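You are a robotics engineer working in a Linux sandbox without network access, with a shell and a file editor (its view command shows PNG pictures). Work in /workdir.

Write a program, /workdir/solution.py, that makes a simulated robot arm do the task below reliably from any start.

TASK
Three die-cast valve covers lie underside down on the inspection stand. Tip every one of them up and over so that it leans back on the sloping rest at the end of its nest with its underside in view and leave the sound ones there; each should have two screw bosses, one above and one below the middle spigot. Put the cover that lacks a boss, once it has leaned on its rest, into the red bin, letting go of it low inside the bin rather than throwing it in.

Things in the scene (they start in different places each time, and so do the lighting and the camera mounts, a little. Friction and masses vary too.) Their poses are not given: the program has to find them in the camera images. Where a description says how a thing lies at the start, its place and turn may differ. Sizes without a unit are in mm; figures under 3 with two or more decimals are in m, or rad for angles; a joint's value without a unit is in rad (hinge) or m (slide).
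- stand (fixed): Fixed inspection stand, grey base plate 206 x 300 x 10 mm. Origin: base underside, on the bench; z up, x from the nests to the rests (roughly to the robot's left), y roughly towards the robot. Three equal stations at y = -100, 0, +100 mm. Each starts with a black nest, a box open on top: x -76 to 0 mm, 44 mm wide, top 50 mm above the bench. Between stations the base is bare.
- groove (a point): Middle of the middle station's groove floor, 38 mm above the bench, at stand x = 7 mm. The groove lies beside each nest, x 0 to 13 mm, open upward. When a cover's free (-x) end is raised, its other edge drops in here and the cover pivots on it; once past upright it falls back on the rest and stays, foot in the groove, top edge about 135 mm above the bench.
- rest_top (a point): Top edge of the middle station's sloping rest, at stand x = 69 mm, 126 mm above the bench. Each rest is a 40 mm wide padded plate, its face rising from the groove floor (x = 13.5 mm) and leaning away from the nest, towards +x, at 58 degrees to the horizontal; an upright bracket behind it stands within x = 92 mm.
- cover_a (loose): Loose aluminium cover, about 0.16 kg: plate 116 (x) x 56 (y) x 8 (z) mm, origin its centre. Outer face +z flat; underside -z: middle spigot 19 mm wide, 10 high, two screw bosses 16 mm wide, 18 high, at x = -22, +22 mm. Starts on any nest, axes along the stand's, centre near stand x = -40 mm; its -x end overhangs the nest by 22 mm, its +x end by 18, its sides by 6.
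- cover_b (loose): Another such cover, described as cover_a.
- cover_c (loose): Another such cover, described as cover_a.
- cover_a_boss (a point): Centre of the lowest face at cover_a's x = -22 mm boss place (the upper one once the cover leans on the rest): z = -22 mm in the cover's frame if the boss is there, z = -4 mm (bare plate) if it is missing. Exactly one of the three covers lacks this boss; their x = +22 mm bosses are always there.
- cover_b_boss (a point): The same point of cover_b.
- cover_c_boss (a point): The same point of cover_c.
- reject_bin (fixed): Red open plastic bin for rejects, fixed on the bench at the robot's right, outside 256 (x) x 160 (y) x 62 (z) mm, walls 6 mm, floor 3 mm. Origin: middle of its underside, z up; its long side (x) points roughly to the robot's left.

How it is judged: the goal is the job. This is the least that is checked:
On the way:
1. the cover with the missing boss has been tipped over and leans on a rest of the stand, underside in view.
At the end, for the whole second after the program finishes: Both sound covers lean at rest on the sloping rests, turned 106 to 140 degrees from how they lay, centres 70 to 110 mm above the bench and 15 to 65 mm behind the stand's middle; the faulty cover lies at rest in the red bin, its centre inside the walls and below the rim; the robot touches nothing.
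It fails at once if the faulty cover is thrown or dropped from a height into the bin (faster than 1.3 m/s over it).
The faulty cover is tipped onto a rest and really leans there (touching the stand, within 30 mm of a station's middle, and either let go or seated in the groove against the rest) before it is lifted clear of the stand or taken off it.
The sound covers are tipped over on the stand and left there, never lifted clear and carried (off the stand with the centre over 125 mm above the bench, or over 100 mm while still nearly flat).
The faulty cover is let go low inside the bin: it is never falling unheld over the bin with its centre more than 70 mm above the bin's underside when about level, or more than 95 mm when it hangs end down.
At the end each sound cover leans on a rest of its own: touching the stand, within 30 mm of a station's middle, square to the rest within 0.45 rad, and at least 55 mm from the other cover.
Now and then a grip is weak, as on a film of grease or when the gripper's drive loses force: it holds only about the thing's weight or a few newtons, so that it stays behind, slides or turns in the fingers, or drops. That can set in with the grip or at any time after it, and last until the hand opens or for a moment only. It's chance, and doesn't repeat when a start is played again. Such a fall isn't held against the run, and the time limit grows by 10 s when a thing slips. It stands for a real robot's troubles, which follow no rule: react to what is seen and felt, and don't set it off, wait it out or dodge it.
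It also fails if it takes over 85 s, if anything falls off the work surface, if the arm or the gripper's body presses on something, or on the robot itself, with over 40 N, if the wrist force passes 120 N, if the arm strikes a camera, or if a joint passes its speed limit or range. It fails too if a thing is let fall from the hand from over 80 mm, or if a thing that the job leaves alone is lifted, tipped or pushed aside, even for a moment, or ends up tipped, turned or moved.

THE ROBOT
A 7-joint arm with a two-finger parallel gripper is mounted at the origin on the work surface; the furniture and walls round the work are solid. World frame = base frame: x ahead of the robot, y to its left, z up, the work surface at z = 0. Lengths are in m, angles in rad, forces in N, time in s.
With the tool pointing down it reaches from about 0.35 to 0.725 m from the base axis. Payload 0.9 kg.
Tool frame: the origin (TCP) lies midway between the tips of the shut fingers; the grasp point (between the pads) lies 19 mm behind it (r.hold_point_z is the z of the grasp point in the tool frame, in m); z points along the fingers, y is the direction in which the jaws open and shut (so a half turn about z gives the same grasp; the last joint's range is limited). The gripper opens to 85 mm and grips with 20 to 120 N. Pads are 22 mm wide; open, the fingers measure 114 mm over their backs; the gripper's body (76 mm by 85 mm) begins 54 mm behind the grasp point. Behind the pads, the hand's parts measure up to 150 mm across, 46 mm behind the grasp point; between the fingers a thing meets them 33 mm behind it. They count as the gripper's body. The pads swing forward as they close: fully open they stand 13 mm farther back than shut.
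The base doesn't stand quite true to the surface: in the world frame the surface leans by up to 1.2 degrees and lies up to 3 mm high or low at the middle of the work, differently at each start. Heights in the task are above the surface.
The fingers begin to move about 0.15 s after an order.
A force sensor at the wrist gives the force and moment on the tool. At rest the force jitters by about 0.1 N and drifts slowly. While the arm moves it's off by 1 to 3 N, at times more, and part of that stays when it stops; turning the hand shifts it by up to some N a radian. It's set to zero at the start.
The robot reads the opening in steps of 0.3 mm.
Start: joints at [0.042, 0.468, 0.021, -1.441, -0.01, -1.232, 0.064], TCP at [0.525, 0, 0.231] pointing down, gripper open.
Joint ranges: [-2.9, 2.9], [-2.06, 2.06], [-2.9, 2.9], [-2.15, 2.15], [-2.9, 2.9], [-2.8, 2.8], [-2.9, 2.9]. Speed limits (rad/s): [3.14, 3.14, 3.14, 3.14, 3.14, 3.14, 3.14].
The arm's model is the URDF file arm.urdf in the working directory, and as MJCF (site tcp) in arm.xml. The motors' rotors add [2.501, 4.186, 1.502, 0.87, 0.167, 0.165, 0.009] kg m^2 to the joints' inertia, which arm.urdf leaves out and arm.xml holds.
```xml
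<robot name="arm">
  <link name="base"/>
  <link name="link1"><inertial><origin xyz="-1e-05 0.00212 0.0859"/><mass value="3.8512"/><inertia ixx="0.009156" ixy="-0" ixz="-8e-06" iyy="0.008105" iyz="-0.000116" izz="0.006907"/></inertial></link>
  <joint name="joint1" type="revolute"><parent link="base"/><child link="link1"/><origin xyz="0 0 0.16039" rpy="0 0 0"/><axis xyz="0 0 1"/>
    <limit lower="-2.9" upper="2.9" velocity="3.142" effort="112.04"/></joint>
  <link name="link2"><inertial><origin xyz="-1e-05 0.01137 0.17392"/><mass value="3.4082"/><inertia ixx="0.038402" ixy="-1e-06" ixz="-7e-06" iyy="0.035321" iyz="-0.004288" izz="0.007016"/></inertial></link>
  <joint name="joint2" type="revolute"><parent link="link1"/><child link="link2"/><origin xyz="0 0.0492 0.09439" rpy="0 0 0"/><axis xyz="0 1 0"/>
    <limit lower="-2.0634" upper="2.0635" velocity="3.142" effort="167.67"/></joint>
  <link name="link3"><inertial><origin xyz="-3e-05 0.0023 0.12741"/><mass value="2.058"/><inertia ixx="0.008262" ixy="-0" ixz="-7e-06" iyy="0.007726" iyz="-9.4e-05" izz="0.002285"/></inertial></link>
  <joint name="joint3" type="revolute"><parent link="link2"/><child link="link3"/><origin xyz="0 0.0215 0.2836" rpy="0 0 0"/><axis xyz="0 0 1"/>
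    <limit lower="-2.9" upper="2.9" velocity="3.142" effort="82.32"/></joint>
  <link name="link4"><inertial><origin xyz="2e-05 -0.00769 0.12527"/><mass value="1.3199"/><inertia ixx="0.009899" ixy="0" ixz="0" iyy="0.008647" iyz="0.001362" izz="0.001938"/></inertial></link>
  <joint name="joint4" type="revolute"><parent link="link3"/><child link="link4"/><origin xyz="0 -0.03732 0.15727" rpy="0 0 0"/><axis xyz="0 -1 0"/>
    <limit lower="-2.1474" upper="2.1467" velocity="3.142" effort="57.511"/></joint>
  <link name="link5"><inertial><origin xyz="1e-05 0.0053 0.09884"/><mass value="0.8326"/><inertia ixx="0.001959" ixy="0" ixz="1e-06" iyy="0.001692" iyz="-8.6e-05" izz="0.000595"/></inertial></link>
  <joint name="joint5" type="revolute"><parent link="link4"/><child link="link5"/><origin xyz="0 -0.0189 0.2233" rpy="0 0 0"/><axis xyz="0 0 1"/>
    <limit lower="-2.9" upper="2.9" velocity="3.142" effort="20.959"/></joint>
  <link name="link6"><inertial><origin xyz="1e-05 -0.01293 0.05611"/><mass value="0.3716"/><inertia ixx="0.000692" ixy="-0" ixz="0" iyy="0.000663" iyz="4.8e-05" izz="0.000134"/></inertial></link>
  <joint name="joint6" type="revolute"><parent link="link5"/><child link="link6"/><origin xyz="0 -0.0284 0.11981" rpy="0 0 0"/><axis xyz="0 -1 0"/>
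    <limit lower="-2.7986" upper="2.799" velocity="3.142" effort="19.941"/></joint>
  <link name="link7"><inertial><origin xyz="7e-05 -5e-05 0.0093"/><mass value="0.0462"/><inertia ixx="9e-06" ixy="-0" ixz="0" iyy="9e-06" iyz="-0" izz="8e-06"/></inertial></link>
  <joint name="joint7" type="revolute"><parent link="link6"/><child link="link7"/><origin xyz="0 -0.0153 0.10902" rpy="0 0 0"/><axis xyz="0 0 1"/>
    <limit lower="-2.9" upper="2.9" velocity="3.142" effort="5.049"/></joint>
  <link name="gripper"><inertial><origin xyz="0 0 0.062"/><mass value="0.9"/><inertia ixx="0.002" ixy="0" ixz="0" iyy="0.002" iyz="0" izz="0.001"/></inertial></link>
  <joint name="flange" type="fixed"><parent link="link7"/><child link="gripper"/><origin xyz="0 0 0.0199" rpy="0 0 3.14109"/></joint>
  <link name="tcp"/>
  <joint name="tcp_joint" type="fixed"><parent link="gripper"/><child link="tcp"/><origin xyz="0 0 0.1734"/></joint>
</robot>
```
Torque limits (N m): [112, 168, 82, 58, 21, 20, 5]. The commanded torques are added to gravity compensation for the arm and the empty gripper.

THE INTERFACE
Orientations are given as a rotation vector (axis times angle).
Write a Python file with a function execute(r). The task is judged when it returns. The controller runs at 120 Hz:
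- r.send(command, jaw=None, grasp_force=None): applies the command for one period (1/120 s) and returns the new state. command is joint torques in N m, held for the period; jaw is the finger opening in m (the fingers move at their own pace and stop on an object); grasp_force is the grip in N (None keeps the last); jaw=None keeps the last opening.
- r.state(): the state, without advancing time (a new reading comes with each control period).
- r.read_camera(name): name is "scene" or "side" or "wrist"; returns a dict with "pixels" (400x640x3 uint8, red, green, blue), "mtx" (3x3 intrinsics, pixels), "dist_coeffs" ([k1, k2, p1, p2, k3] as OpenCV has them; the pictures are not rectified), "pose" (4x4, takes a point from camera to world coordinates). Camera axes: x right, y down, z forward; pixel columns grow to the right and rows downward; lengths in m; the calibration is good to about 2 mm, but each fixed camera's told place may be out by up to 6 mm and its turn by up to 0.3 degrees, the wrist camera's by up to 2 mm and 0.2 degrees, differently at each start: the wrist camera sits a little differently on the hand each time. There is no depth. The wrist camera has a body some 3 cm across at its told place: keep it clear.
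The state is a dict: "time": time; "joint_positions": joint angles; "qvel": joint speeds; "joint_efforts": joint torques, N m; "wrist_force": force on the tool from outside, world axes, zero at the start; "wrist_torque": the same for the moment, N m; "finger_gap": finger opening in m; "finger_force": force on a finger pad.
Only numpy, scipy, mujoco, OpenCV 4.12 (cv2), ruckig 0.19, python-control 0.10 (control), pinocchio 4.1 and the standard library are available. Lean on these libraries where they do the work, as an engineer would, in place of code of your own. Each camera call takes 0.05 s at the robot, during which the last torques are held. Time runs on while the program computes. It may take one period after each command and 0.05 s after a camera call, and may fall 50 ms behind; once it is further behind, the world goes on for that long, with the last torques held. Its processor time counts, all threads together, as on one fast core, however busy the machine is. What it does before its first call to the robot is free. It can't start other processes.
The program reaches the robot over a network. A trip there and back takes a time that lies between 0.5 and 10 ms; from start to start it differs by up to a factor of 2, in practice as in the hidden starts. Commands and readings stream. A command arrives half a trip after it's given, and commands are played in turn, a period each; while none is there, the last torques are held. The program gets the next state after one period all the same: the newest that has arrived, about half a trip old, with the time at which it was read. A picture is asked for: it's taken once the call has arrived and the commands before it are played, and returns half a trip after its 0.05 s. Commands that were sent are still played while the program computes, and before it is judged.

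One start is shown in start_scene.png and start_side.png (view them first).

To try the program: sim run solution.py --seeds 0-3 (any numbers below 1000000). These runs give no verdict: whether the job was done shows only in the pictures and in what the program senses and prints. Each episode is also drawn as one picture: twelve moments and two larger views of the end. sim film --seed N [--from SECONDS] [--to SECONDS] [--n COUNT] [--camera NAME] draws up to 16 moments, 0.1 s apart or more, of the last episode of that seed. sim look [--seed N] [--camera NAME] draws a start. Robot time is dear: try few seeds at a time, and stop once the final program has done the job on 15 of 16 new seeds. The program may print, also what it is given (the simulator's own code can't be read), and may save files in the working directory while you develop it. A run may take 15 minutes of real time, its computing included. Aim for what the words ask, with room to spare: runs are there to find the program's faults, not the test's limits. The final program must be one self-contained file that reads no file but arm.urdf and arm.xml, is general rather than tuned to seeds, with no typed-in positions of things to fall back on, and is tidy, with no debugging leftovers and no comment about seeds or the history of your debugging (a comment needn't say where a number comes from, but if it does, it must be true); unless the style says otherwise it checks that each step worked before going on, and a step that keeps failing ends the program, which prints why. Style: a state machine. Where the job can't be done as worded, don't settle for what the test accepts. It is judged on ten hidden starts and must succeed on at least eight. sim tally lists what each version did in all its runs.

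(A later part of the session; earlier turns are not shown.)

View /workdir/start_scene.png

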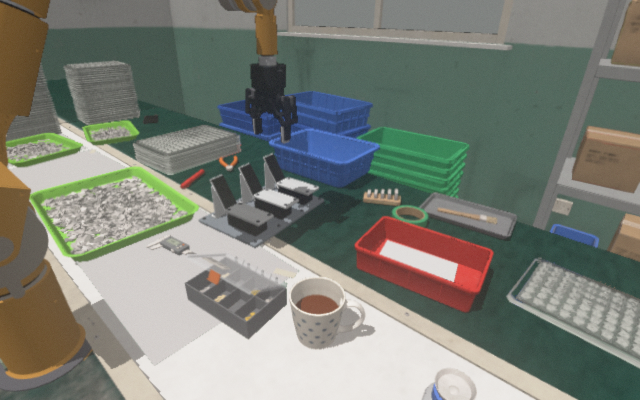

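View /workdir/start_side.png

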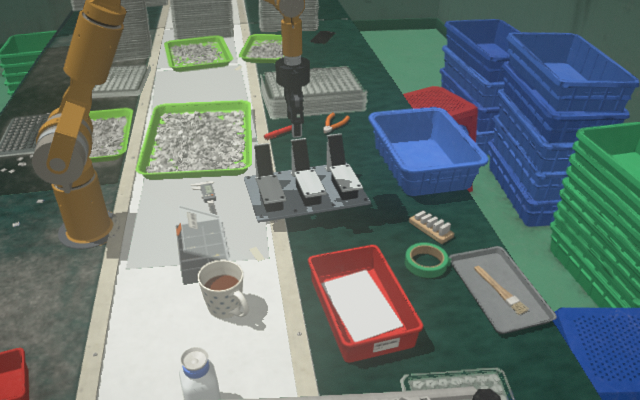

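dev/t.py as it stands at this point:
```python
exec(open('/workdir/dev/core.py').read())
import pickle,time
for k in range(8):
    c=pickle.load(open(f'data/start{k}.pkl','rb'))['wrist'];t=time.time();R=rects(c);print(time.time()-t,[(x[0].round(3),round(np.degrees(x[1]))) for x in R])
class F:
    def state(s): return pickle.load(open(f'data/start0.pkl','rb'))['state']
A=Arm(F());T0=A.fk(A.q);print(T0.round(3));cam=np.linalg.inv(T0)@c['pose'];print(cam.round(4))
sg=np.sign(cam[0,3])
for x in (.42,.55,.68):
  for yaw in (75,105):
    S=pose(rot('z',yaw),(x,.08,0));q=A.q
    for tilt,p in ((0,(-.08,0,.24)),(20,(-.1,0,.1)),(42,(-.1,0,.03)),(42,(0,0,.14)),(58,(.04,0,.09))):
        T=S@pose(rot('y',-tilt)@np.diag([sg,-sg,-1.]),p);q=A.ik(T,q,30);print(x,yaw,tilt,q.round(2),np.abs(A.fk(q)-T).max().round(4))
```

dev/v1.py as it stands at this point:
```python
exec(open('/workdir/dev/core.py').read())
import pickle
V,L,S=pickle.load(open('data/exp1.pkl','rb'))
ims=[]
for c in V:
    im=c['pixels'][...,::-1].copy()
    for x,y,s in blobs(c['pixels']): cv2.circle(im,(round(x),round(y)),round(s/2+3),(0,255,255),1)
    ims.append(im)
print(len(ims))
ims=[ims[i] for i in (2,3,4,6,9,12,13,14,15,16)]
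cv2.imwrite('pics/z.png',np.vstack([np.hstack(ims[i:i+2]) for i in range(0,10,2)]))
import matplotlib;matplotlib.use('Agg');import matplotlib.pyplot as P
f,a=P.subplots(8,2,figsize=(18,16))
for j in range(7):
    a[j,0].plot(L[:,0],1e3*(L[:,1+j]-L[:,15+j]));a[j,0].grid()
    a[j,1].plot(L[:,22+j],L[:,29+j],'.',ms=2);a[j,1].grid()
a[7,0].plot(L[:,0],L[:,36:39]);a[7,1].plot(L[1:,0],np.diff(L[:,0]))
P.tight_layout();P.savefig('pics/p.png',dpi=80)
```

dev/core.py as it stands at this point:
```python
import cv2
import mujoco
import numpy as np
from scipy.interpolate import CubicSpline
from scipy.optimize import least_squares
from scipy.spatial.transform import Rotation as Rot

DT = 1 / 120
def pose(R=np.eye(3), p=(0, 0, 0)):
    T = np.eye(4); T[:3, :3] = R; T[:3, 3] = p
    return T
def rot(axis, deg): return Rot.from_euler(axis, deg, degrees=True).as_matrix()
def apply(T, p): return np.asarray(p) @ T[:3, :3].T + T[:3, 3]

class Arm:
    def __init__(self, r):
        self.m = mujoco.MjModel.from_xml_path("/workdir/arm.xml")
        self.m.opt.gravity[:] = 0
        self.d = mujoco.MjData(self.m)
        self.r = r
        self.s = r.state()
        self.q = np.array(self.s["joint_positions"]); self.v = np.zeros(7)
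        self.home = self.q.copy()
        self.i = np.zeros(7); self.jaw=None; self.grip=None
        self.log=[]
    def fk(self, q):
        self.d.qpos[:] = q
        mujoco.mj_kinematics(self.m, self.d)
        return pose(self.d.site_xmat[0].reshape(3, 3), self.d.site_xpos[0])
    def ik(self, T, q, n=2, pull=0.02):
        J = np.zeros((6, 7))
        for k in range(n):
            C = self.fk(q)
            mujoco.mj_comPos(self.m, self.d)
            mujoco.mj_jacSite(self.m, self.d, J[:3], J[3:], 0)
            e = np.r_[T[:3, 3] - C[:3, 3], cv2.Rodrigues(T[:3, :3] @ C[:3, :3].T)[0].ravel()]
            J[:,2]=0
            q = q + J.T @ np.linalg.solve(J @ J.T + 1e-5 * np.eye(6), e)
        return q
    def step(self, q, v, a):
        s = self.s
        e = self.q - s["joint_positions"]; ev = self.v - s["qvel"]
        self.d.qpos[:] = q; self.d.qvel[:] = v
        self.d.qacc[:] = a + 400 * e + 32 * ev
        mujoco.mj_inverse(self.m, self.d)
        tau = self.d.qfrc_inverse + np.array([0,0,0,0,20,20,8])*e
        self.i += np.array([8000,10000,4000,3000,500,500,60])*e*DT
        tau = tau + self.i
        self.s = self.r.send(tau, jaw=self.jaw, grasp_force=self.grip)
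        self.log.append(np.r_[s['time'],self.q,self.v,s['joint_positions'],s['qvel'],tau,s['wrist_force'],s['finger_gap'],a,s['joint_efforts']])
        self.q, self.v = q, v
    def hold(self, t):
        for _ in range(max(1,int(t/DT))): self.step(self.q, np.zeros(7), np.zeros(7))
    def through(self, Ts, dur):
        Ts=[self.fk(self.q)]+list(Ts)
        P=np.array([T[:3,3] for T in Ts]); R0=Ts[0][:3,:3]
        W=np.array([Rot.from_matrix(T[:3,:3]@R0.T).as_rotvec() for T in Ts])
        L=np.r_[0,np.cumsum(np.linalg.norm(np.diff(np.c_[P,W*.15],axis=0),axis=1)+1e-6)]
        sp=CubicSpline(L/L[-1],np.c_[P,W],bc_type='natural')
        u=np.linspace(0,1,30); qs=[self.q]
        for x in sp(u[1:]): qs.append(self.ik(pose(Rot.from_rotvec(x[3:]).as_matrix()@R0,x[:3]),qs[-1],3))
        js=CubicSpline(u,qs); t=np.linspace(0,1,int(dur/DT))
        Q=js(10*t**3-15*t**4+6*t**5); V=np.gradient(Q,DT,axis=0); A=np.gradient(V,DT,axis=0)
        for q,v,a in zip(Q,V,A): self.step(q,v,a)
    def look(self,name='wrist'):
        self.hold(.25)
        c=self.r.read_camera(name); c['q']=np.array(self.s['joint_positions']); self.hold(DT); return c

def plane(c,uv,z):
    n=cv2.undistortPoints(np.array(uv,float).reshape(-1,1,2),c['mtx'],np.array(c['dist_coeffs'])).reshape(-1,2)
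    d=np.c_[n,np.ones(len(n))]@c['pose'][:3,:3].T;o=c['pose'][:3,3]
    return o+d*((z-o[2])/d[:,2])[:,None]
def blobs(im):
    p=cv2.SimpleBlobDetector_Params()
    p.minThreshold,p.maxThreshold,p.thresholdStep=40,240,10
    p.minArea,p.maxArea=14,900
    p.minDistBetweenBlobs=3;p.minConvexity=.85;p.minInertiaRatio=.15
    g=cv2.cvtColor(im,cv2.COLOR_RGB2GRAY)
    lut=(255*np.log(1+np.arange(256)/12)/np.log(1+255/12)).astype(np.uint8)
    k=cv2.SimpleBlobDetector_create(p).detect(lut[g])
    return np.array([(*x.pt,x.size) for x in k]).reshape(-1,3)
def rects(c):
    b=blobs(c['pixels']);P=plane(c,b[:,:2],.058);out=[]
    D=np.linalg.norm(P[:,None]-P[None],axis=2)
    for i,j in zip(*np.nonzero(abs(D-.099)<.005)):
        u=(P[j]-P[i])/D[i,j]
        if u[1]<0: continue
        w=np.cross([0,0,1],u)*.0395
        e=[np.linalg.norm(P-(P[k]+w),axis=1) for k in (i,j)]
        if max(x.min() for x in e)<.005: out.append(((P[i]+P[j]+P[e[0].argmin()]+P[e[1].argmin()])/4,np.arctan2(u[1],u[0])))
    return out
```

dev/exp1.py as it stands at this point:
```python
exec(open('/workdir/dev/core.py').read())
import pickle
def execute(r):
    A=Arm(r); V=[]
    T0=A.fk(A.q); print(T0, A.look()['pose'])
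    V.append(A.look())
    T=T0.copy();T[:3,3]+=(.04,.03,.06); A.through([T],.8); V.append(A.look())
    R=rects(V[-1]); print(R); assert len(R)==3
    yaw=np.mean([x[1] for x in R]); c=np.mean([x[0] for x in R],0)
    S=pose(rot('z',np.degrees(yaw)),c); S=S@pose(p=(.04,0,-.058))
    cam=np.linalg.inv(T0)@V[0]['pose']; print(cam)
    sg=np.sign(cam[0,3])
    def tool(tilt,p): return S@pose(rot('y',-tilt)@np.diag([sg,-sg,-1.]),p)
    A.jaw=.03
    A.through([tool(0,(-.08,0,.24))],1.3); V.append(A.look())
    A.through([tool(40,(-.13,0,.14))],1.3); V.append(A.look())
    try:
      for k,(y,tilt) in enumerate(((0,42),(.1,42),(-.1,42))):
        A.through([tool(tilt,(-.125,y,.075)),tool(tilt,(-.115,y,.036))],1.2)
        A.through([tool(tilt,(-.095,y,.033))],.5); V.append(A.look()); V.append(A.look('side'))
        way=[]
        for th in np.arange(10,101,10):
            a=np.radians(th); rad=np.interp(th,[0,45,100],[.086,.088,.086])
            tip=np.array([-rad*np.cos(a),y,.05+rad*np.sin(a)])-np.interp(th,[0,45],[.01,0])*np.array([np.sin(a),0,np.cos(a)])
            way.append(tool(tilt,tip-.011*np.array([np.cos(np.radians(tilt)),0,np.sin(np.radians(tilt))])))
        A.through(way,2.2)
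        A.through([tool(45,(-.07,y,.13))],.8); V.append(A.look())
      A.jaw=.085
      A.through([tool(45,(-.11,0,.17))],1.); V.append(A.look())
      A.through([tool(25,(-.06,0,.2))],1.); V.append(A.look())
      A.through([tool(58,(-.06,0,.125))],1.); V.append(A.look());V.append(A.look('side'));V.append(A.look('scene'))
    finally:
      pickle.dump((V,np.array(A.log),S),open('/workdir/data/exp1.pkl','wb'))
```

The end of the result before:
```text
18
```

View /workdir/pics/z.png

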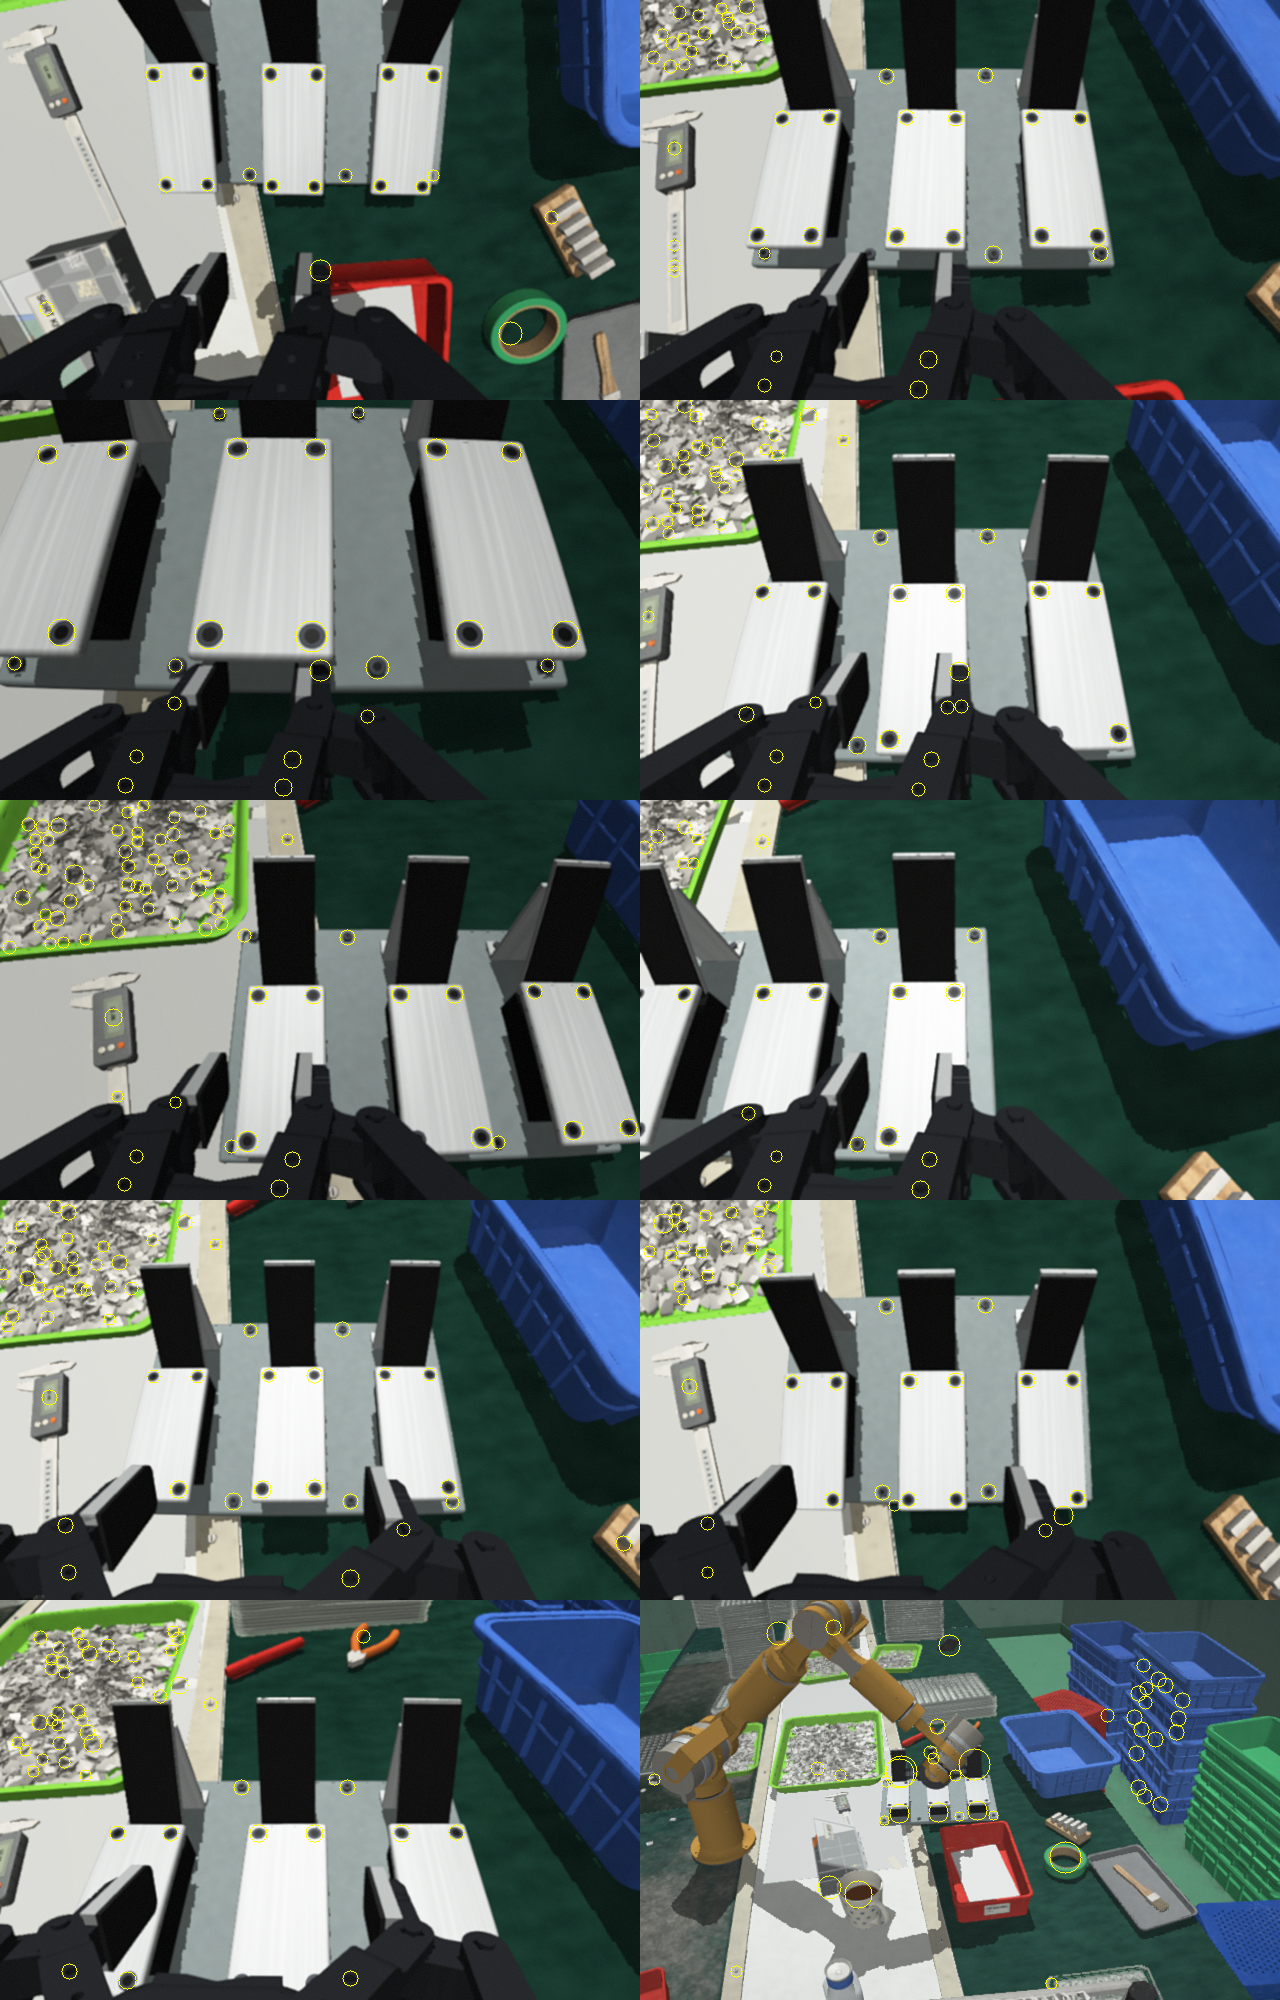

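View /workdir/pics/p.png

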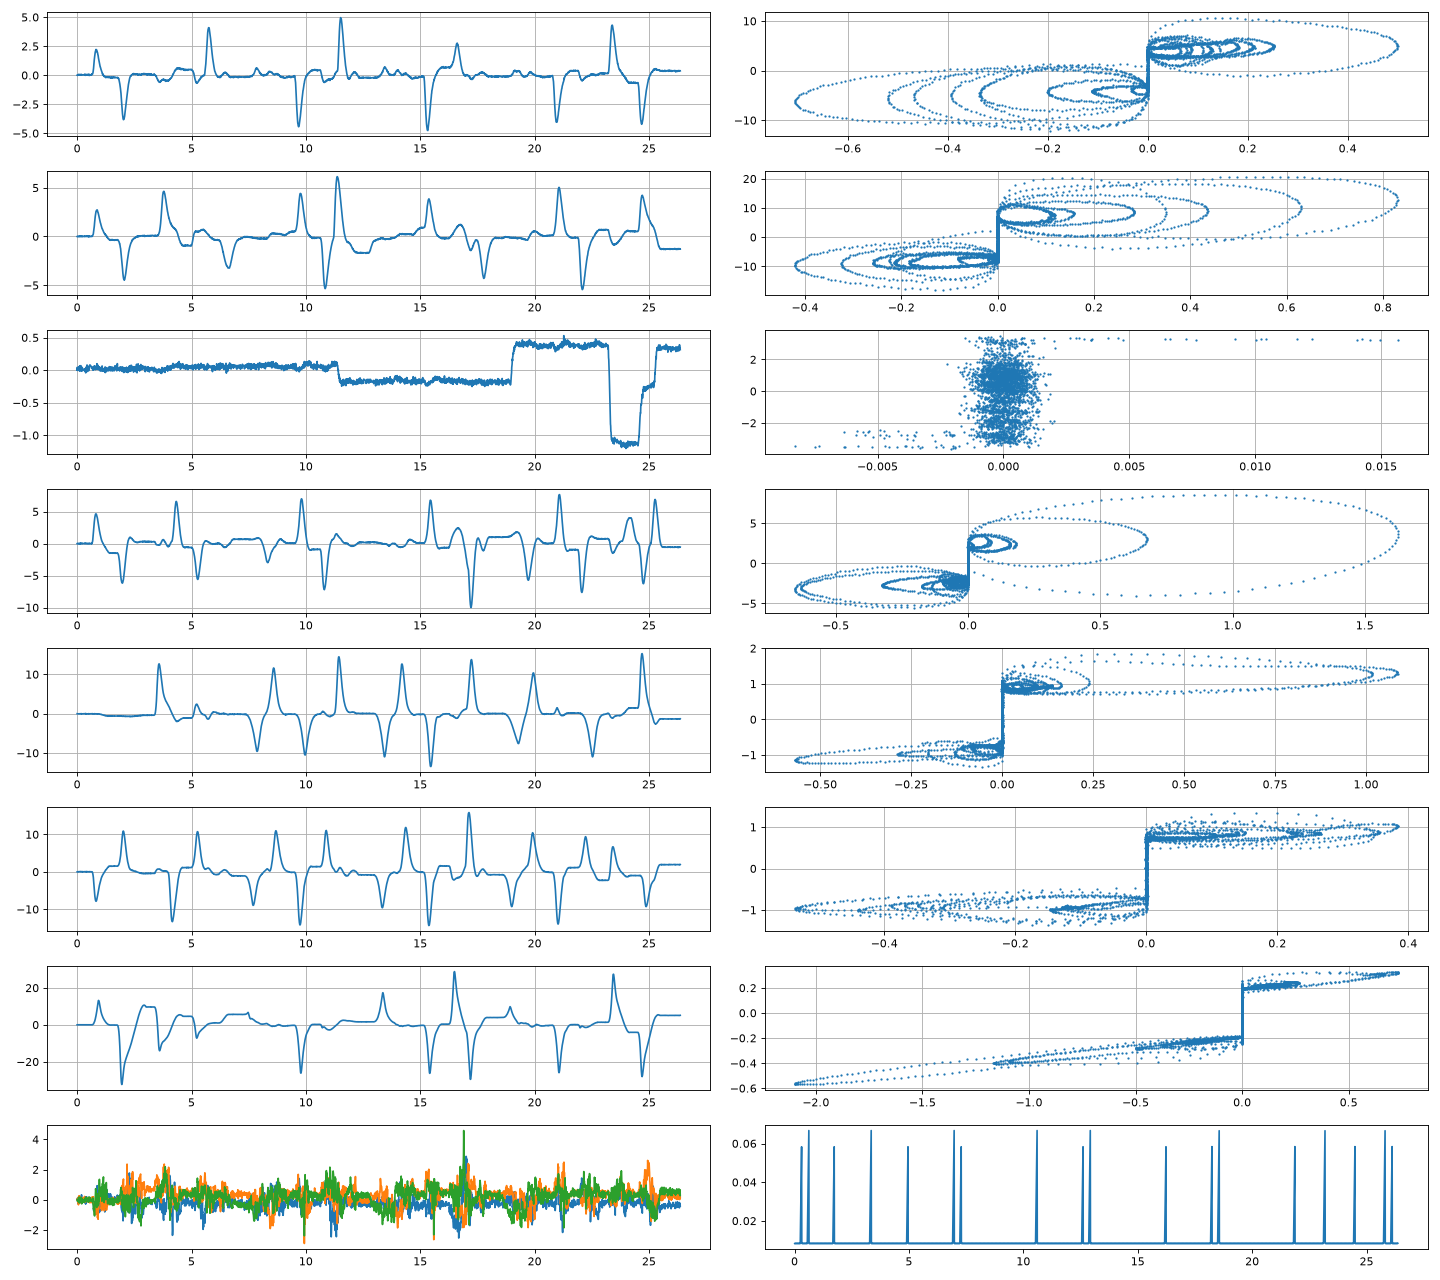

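```bash
cd /workdir; sim film --seed 2 --from 7.2 --to 10.2 --n 12 --camera wrist; cp pics/$(ls -t pics|head -1) pics/a.png; sim film --seed 2 --from 7.2 --to 10.2 --n 12 --camera scene;  cp pics/$(ls -t pics|head -1) pics/b.png
cat > dev/v2.py <<'E'
exec(open('/workdir/dev/core.py').read())
import pickle
V,L,S=pickle.load(open('data/exp1.pkl','rb'))
for j in range(7):
    v=L[:,22+j];m=abs(v)>.02
    if m.sum()>10:print(j,np.linalg.lstsq(np.c_[np.sign(v),v,L[:,40+j],np.ones(len(v))][m],L[m,29+j],rcond=None)[0].round(3))
E
python3 dev/v2.py
```

View /workdir/pics/a.png

View /workdir/pics/b.png

```text
picture: /workdir/pics/part_0_2.png
picture: /workdir/pics/part_1_2.png
0 [4.012 3.032 3.649 0.018]
1 [ 7.203  6.405  5.535 -0.057]
3 [2.408 1.095 1.096 0.036]
4 [0.877 0.418 0.159 0.03 ]
5 [ 0.862  0.157  0.165 -0.046]
6 [ 0.198  0.173  0.012 -0.001]
```

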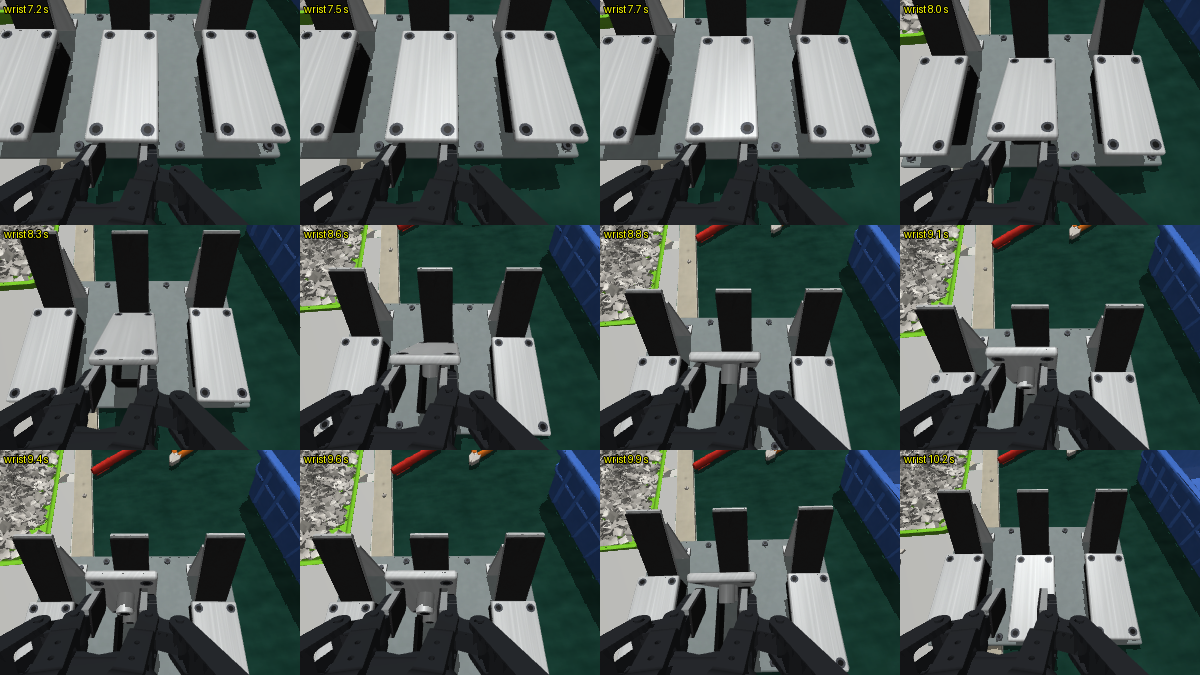

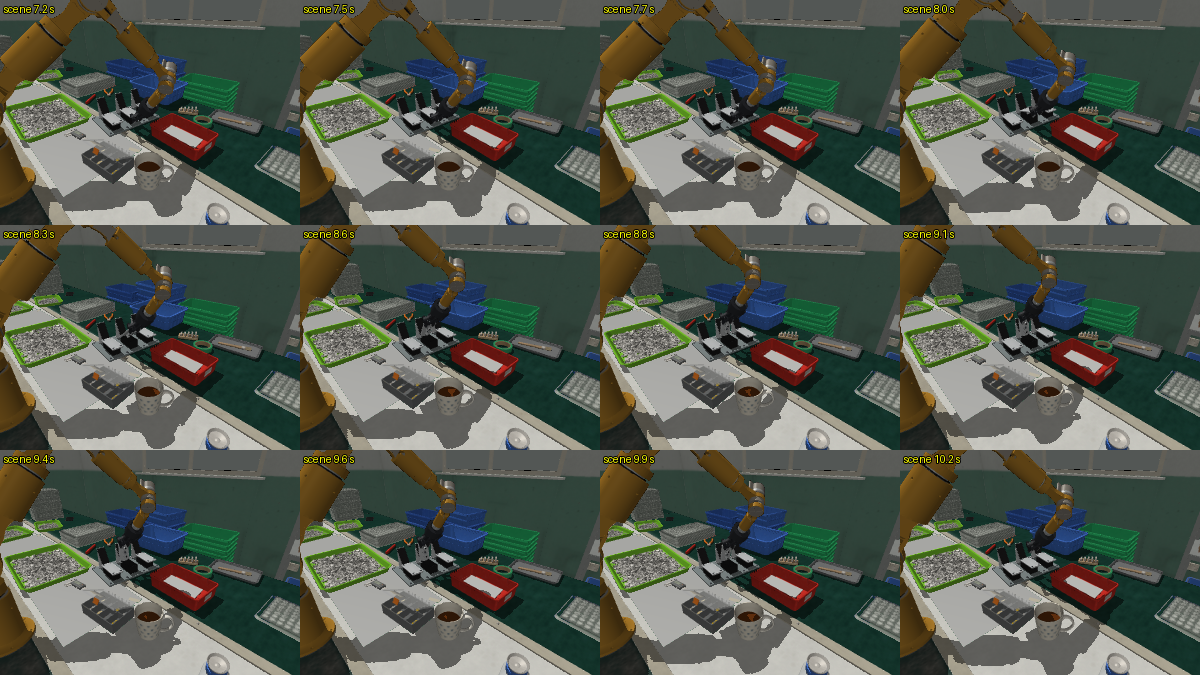

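```bash
cd /workdir; cat > dev/v3.py <<'E'
exec(open('/workdir/dev/core.py').read())
import pickle
np.set_printoptions(precision=1,suppress=True,linewidth=150)
V,L,S=pickle.load(open('data/exp1.pkl','rb'))
W=[V[i] for i in (0,1,2,3,4)]
def proj(c,P,dc=np.zeros(6)):
    T=np.linalg.inv(c['pose']@pose(Rot.from_rotvec(dc[3:]).as_matrix(),dc[:3]))
    return cv2.projectPoints(apply(T,P),np.zeros(3),np.zeros(3),c['mtx'],np.array(c['dist_coeffs']))[0].reshape(-1,2)
P0=np.array([(-.04+a*.0495,y+b*.01975,.058) for y in (-.1,0,.1) for a in (-1,1) for b in (-1,1)]+[(x,y,.012) for x in (-.095,.09) for y in (-.14,-.05,.05,.14)])
P0=apply(S,P0);B=[blobs(c['pixels']) for c in W];obs=[]
for k,c in enumerate(W):
    u=proj(c,P0);D=np.linalg.norm(u[:,None]-B[k][None,:,:2],axis=2)
    for i in range(len(P0)):
        if D[i].min()<14: obs.append((k,i,B[k][D[i].argmin(),:2]))
def f(x):
    P=x[6:].reshape(-1,3);U=[proj(c,P,x[:6]) for c in W]
    return np.r_[np.ravel([U[k][i]-u for k,i,u in obs]),x[:3]/.002*.3,x[3:6]/.003*.3,(P-P0).ravel()]
s=least_squares(f,np.r_[np.zeros(6),P0.ravel()],loss='soft_l1',f_scale=.5)
print(s.x[:6]*1e3,np.sqrt(np.mean(s.fun[:2*len(obs)]**2)))
P=apply(np.linalg.inv(S),s.x[6:].reshape(-1,3))*1e3;print(P)
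for k in range(3):
    h=P[4*k:4*k+4];print(np.linalg.norm(h[[0,2,0,1]]-h[[1,3,2,3]],axis=1),h.mean(0))
E
python3 dev/v3.py
```

```text
[-0.6 -1.9  0.2  0.9 -1.6 -0.8] 1.168272701037788
[[ -87.2 -121.4   57.8]
 [ -86.9  -82.3   57.8]
 [  10.9 -122.2   59.3]
 [  11.2  -83.1   59.4]
 [ -88.2  -21.3   58.5]
 [ -87.8   17.8   58.1]
 [   9.7  -22.3   59.4]
 [  10.2   16.7   59.2]
 [ -87.5   78.    57.6]
 [ -87.9  116.9   57.7]
 [  10.5   79.1   59.1]
 [  10.1  118.1   59.1]
 [ -87.5 -140.7   13.4]
 [ -87.8  -53.3   12. ]
 [ -88.3   46.4   13.5]
 [ -93.6  128.3   31.8]
 [  96.1 -140.2   14.1]
 [  93.9  -52.1   17.6]
 [  91.2   46.6   18.5]
 [  90.   140.    12. ]]
[39.1 39.  98.1 98.1] [ -38.  -102.3   58.6]
[39.1 39.  97.9 98. ] [-39.   -2.3  58.8]
[38.9 39.  98.  98. ] [-38.7  98.1  58.4]
```

```bash
cd /workdir; python3 - <<'E'
s=open('dev/core.py').read()
s=s.replace("tau = tau + self.i\n","tau = tau + self.i + .85*np.array([4,7.2,3.2,2.4,.87,.86,.2])*np.tanh(v/.01)+np.array([3,6,2,1.1,.4,.2,.17])*v\n")
s=s.replace('.099','.098').replace('.0395','.039')
open('dev/core.py','w').write(s)
s=open('dev/exp1.py').read()
s=s.replace("; V.append(A.look()); V.append(A.look('side'))\n        way","\n        way")
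s=s.replace("np.arange(10,101,10)","np.arange(10,121,10)").replace("[0,45,100],[.086,.088,.086]","[0,45,90,120],[.086,.088,.088,.092]")
s=s.replace("tool(45,(-.07,y,.13))","tool(45,(-.06,y,.13))")
s=s.replace("    finally:","""      A.jaw=.074;A.grip=40
      A.through([tool(58,(.0408+.0187*.848,0,.0893-.0187*.53))],1.2);V.append(A.look())
      A.jaw=0.04;A.hold(.7);V.append(A.look());print(A.s)
      A.through([tool(58,(.045,0,.12))],.7);V.append(A.look());print(A.s)
      A.through([tool(0,(-.11,0,.11))],1.5);V.append(A.look());print(A.s)
      A.jaw=.085;A.hold(.6);print(A.s)
      A.through([tool(0,(-.16,0,.2))],1.);V.append(A.look())
      A.through([tool(0,(-.16,.08,.2))],1.);V.append(A.look())
      A.through([tool(0,(-.36,0,.28))],1.);V.append(A.look())
    finally:""").replace('exp1.pkl','exp2.pkl')
open('dev/exp2.py','w').write(s)
E
sim run dev/exp2.py --seeds 3 | tail -22; sed -i 's/exp1.pkl/exp2.pkl/; s/ims=\[ims\[i\] for i in .*/ims=[ims[i] for i in (4,5,6,7,8,9,13,14,15,16,17,18)]/; s/range(0,10,2)/range(0,12,2)/' dev/v1.py; python3 dev/v1.py
```

View /workdir/pics/z.png

View /workdir/pics/p.png

```text
    [[ 8.55968806e-04 -9.57684784e-01 -2.87817861e-01  7.27073414e-02]
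     [ 9.99999474e-01  6.57294578e-04  7.86912040e-04  2.42196429e-02]
     [-5.64432569e-04 -2.87818383e-01  9.57684844e-01 -1.43408127e-01]
     [ 0.00000000e+00  0.00000000e+00  0.00000000e+00  1.00000000e+00]]
    {'time': 27.0833, 'joint_positions': array([-0.24543147,  0.93865442,  0.0203509 , -1.44350027,  0.98685603,
           -1.32695241, -2.38191466]), 'qvel': array([-2.32482418e-04,  2.99088522e-04,  9.49711107e-04,  4.46786681e-04,
           -6.33565287e-05, -1.71080731e-05, -3.33231312e-04]), 'joint_efforts': array([  3.38214099, -16.5150444 ,   2.03767261,   3.35413599,
             1.33553044,  -0.79353377,  -0.14605485]), 'wrist_force': array([-1.88893998, -8.55711632, 10.76686168]), 'wrist_torque': array([ 0.29344173, -0.01015689,  0.1423641 ]), 'finger_force': 42.99162805080414, 'finger_gap': 0.05501399999999999}
    {'time': 28.0917, 'joint_positions': array([-0.26289239,  0.87364379,  0.02054274, -1.43248209,  0.96347194,
           -1.38055109, -2.32534104]), 'qvel': array([-2.48097216e-04, -8.51987408e-05,  1.03434836e-03, -3.75087456e-04,
           -2.68449545e-04, -8.16248241e-04, -4.87872400e-04]), 'joint_efforts': array([ -2.07524286, -31.72434706,   2.07696823,   6.99015969,
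             0.84277168,  -1.49495383,   0.05855048]), 'wrist_force': array([-0.6819654 , -0.24075944, -1.34724654]), 'wrist_torque': array([-0.77473577, -0.02629027,  0.00881411]), 'finger_force': 42.18263268470764, 'finger_gap': 0.05501399999999999}
    {'time': 29.9, 'joint_positions': array([-0.05133372,  0.64163474,  0.02056996, -1.53461815, -0.01452856,
           -0.96600947, -1.62848687]), 'qvel': array([ 5.92977859e-04, -9.67716998e-05, -4.09994110e-05,  8.44246220e-04,
            1.03876759e-04, -6.44404024e-04,  1.19219246e-04]), 'joint_efforts': array([ 1.16039564e+00, -3.13801762e+01,  1.15950851e+00,  6.71773287e+00,
           -6.89575433e-01,  2.01354728e-02,  4.15791231e-02]), 'wrist_force': array([-0.47419138,  0.08336637, -1.72011824]), 'wrist_torque': array([0.00408142, 0.01794439, 0.01483171]), 'finger_force': 42.38348186016083, 'finger_gap': 0.05501399999999999}
    {'time': 30.5, 'joint_positions': array([-0.05133878,  0.6409548 ,  0.02055706, -1.53456046, -0.01455953,
           -0.96598954, -1.62850283]), 'qvel': array([-5.63024472e-04, -5.29200841e-04, -4.95796660e-04,  4.35867721e-05,
            2.51988767e-04,  9.02917567e-04, -6.00839153e-04]), 'joint_efforts': array([  2.03760006, -32.03914935,   1.13881158,   5.80862243,
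            -0.7911466 ,   0.10093826,   0.0682531 ]), 'wrist_force': array([-0.57417369,  0.05194699, -0.17775635]), 'wrist_torque': array([-0.00208358,  0.00317136, -0.00455798]), 'finger_force': 0.0, 'finger_gap': 0.084906}
seed 3 drawn, picture: /workdir/pics/film_10_3.png
1 run
19
```

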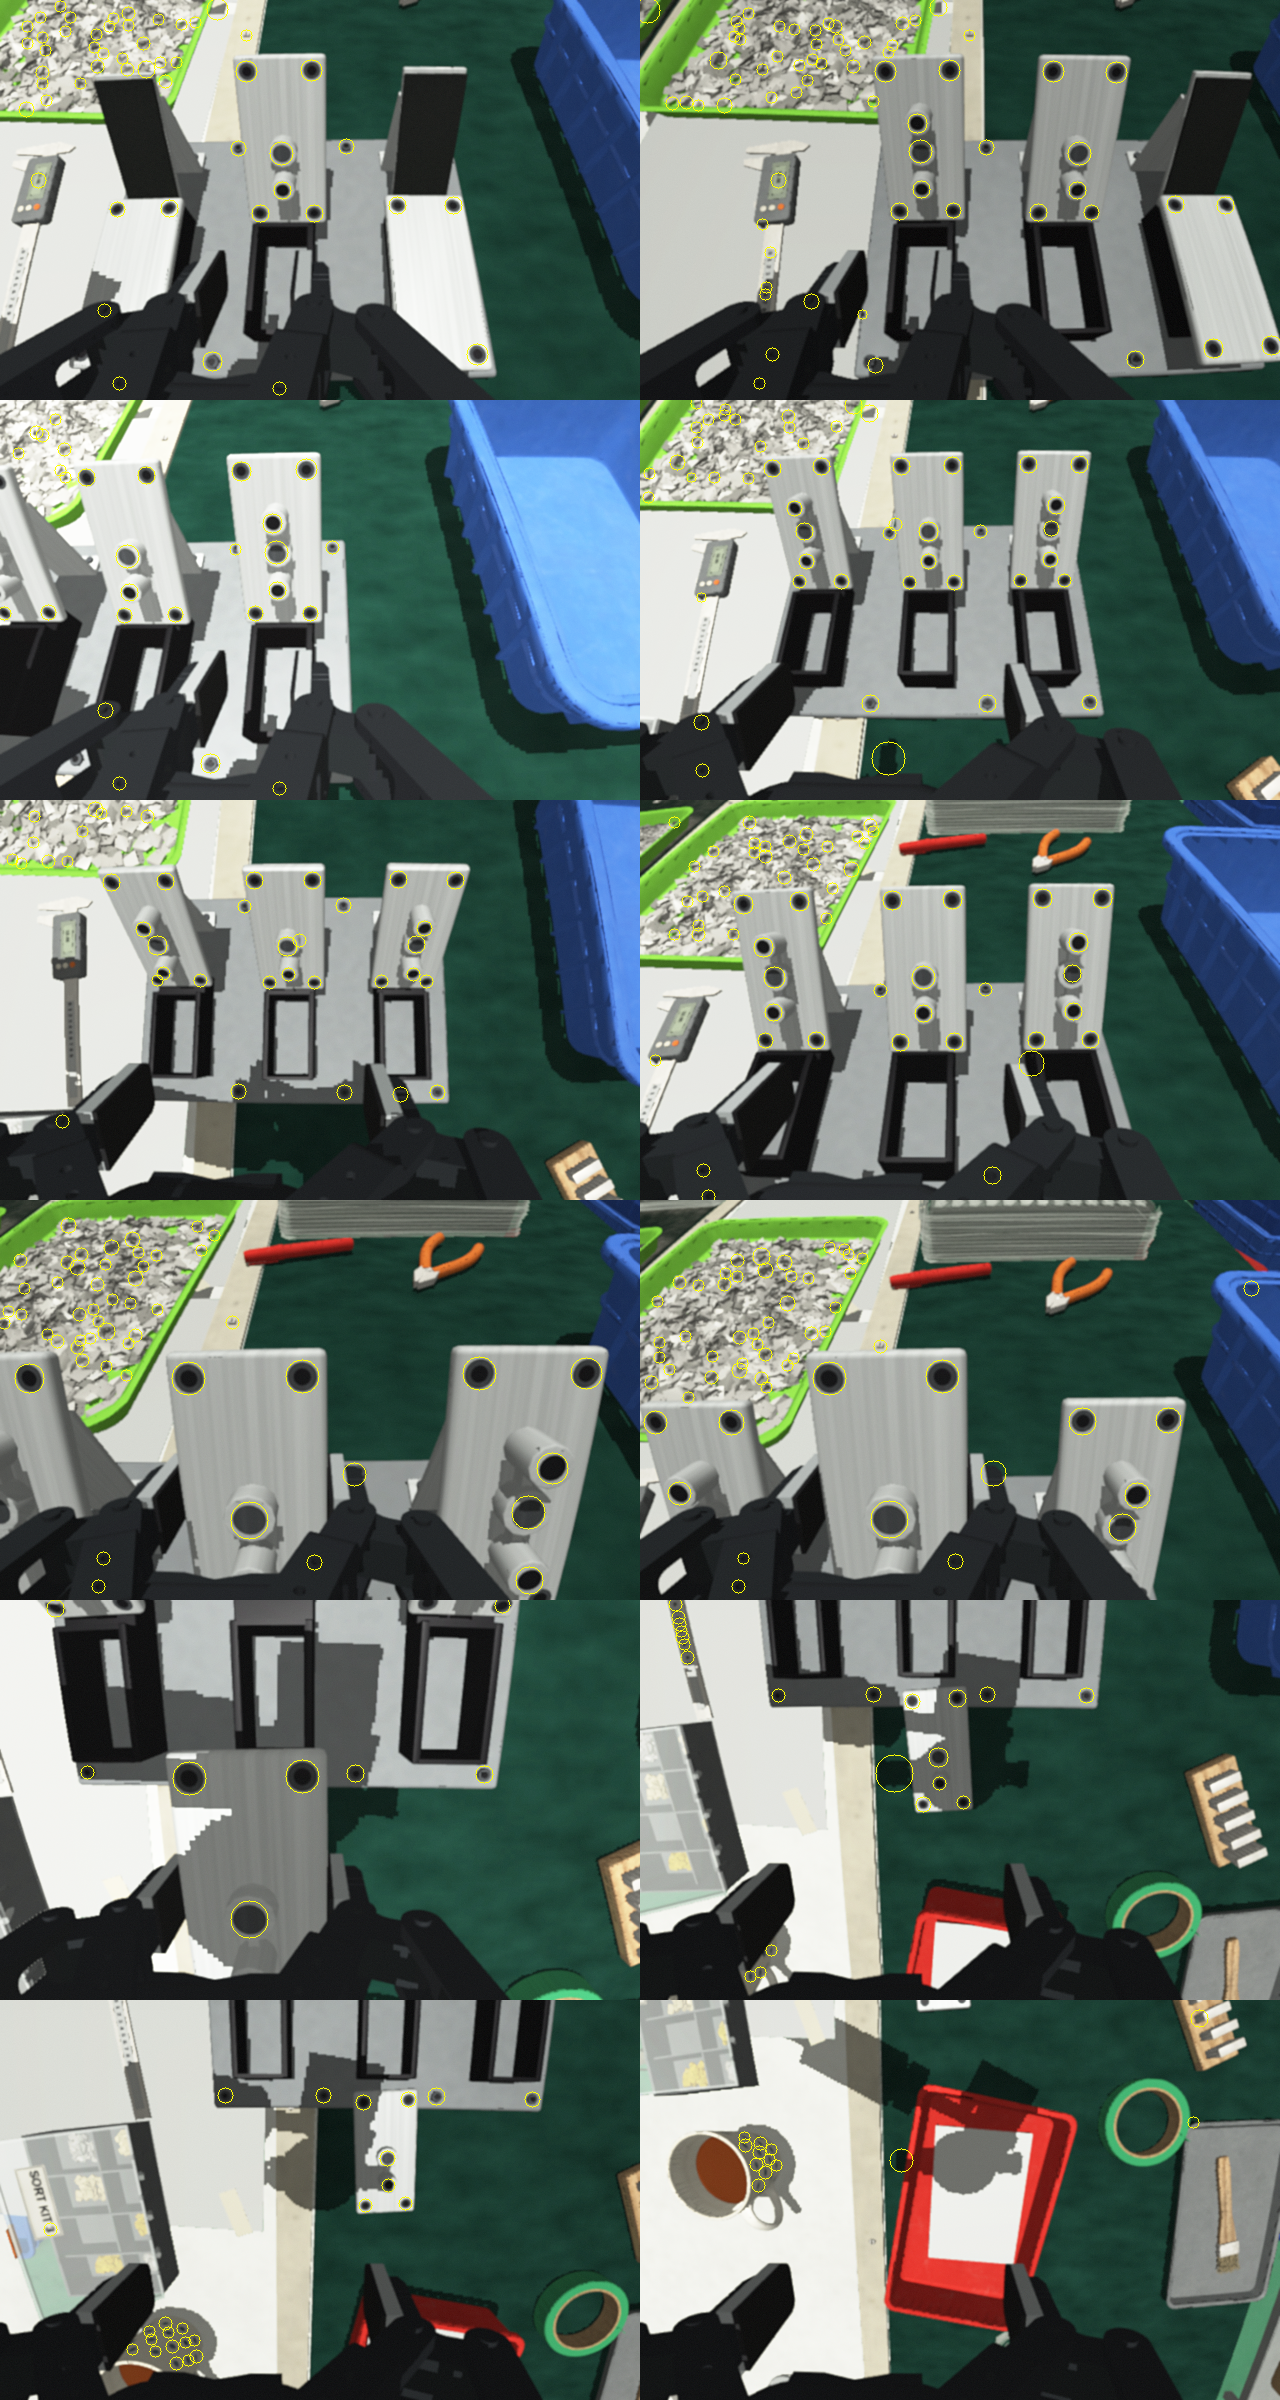

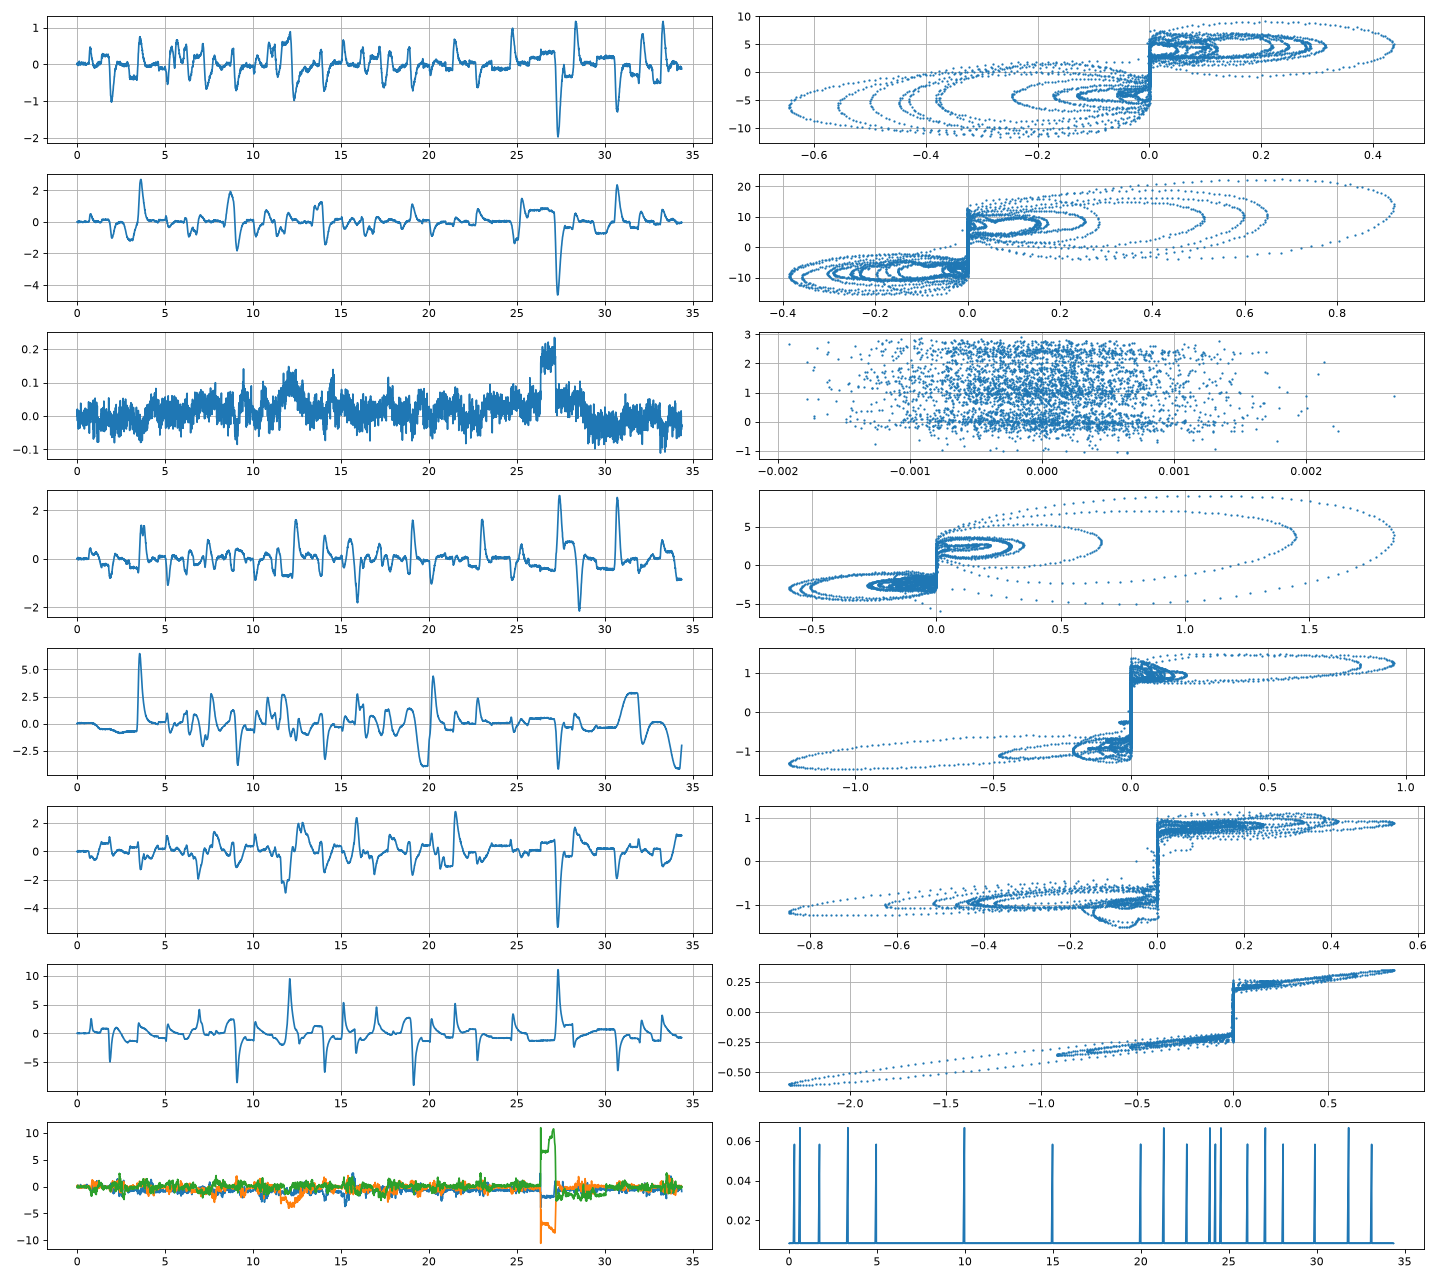

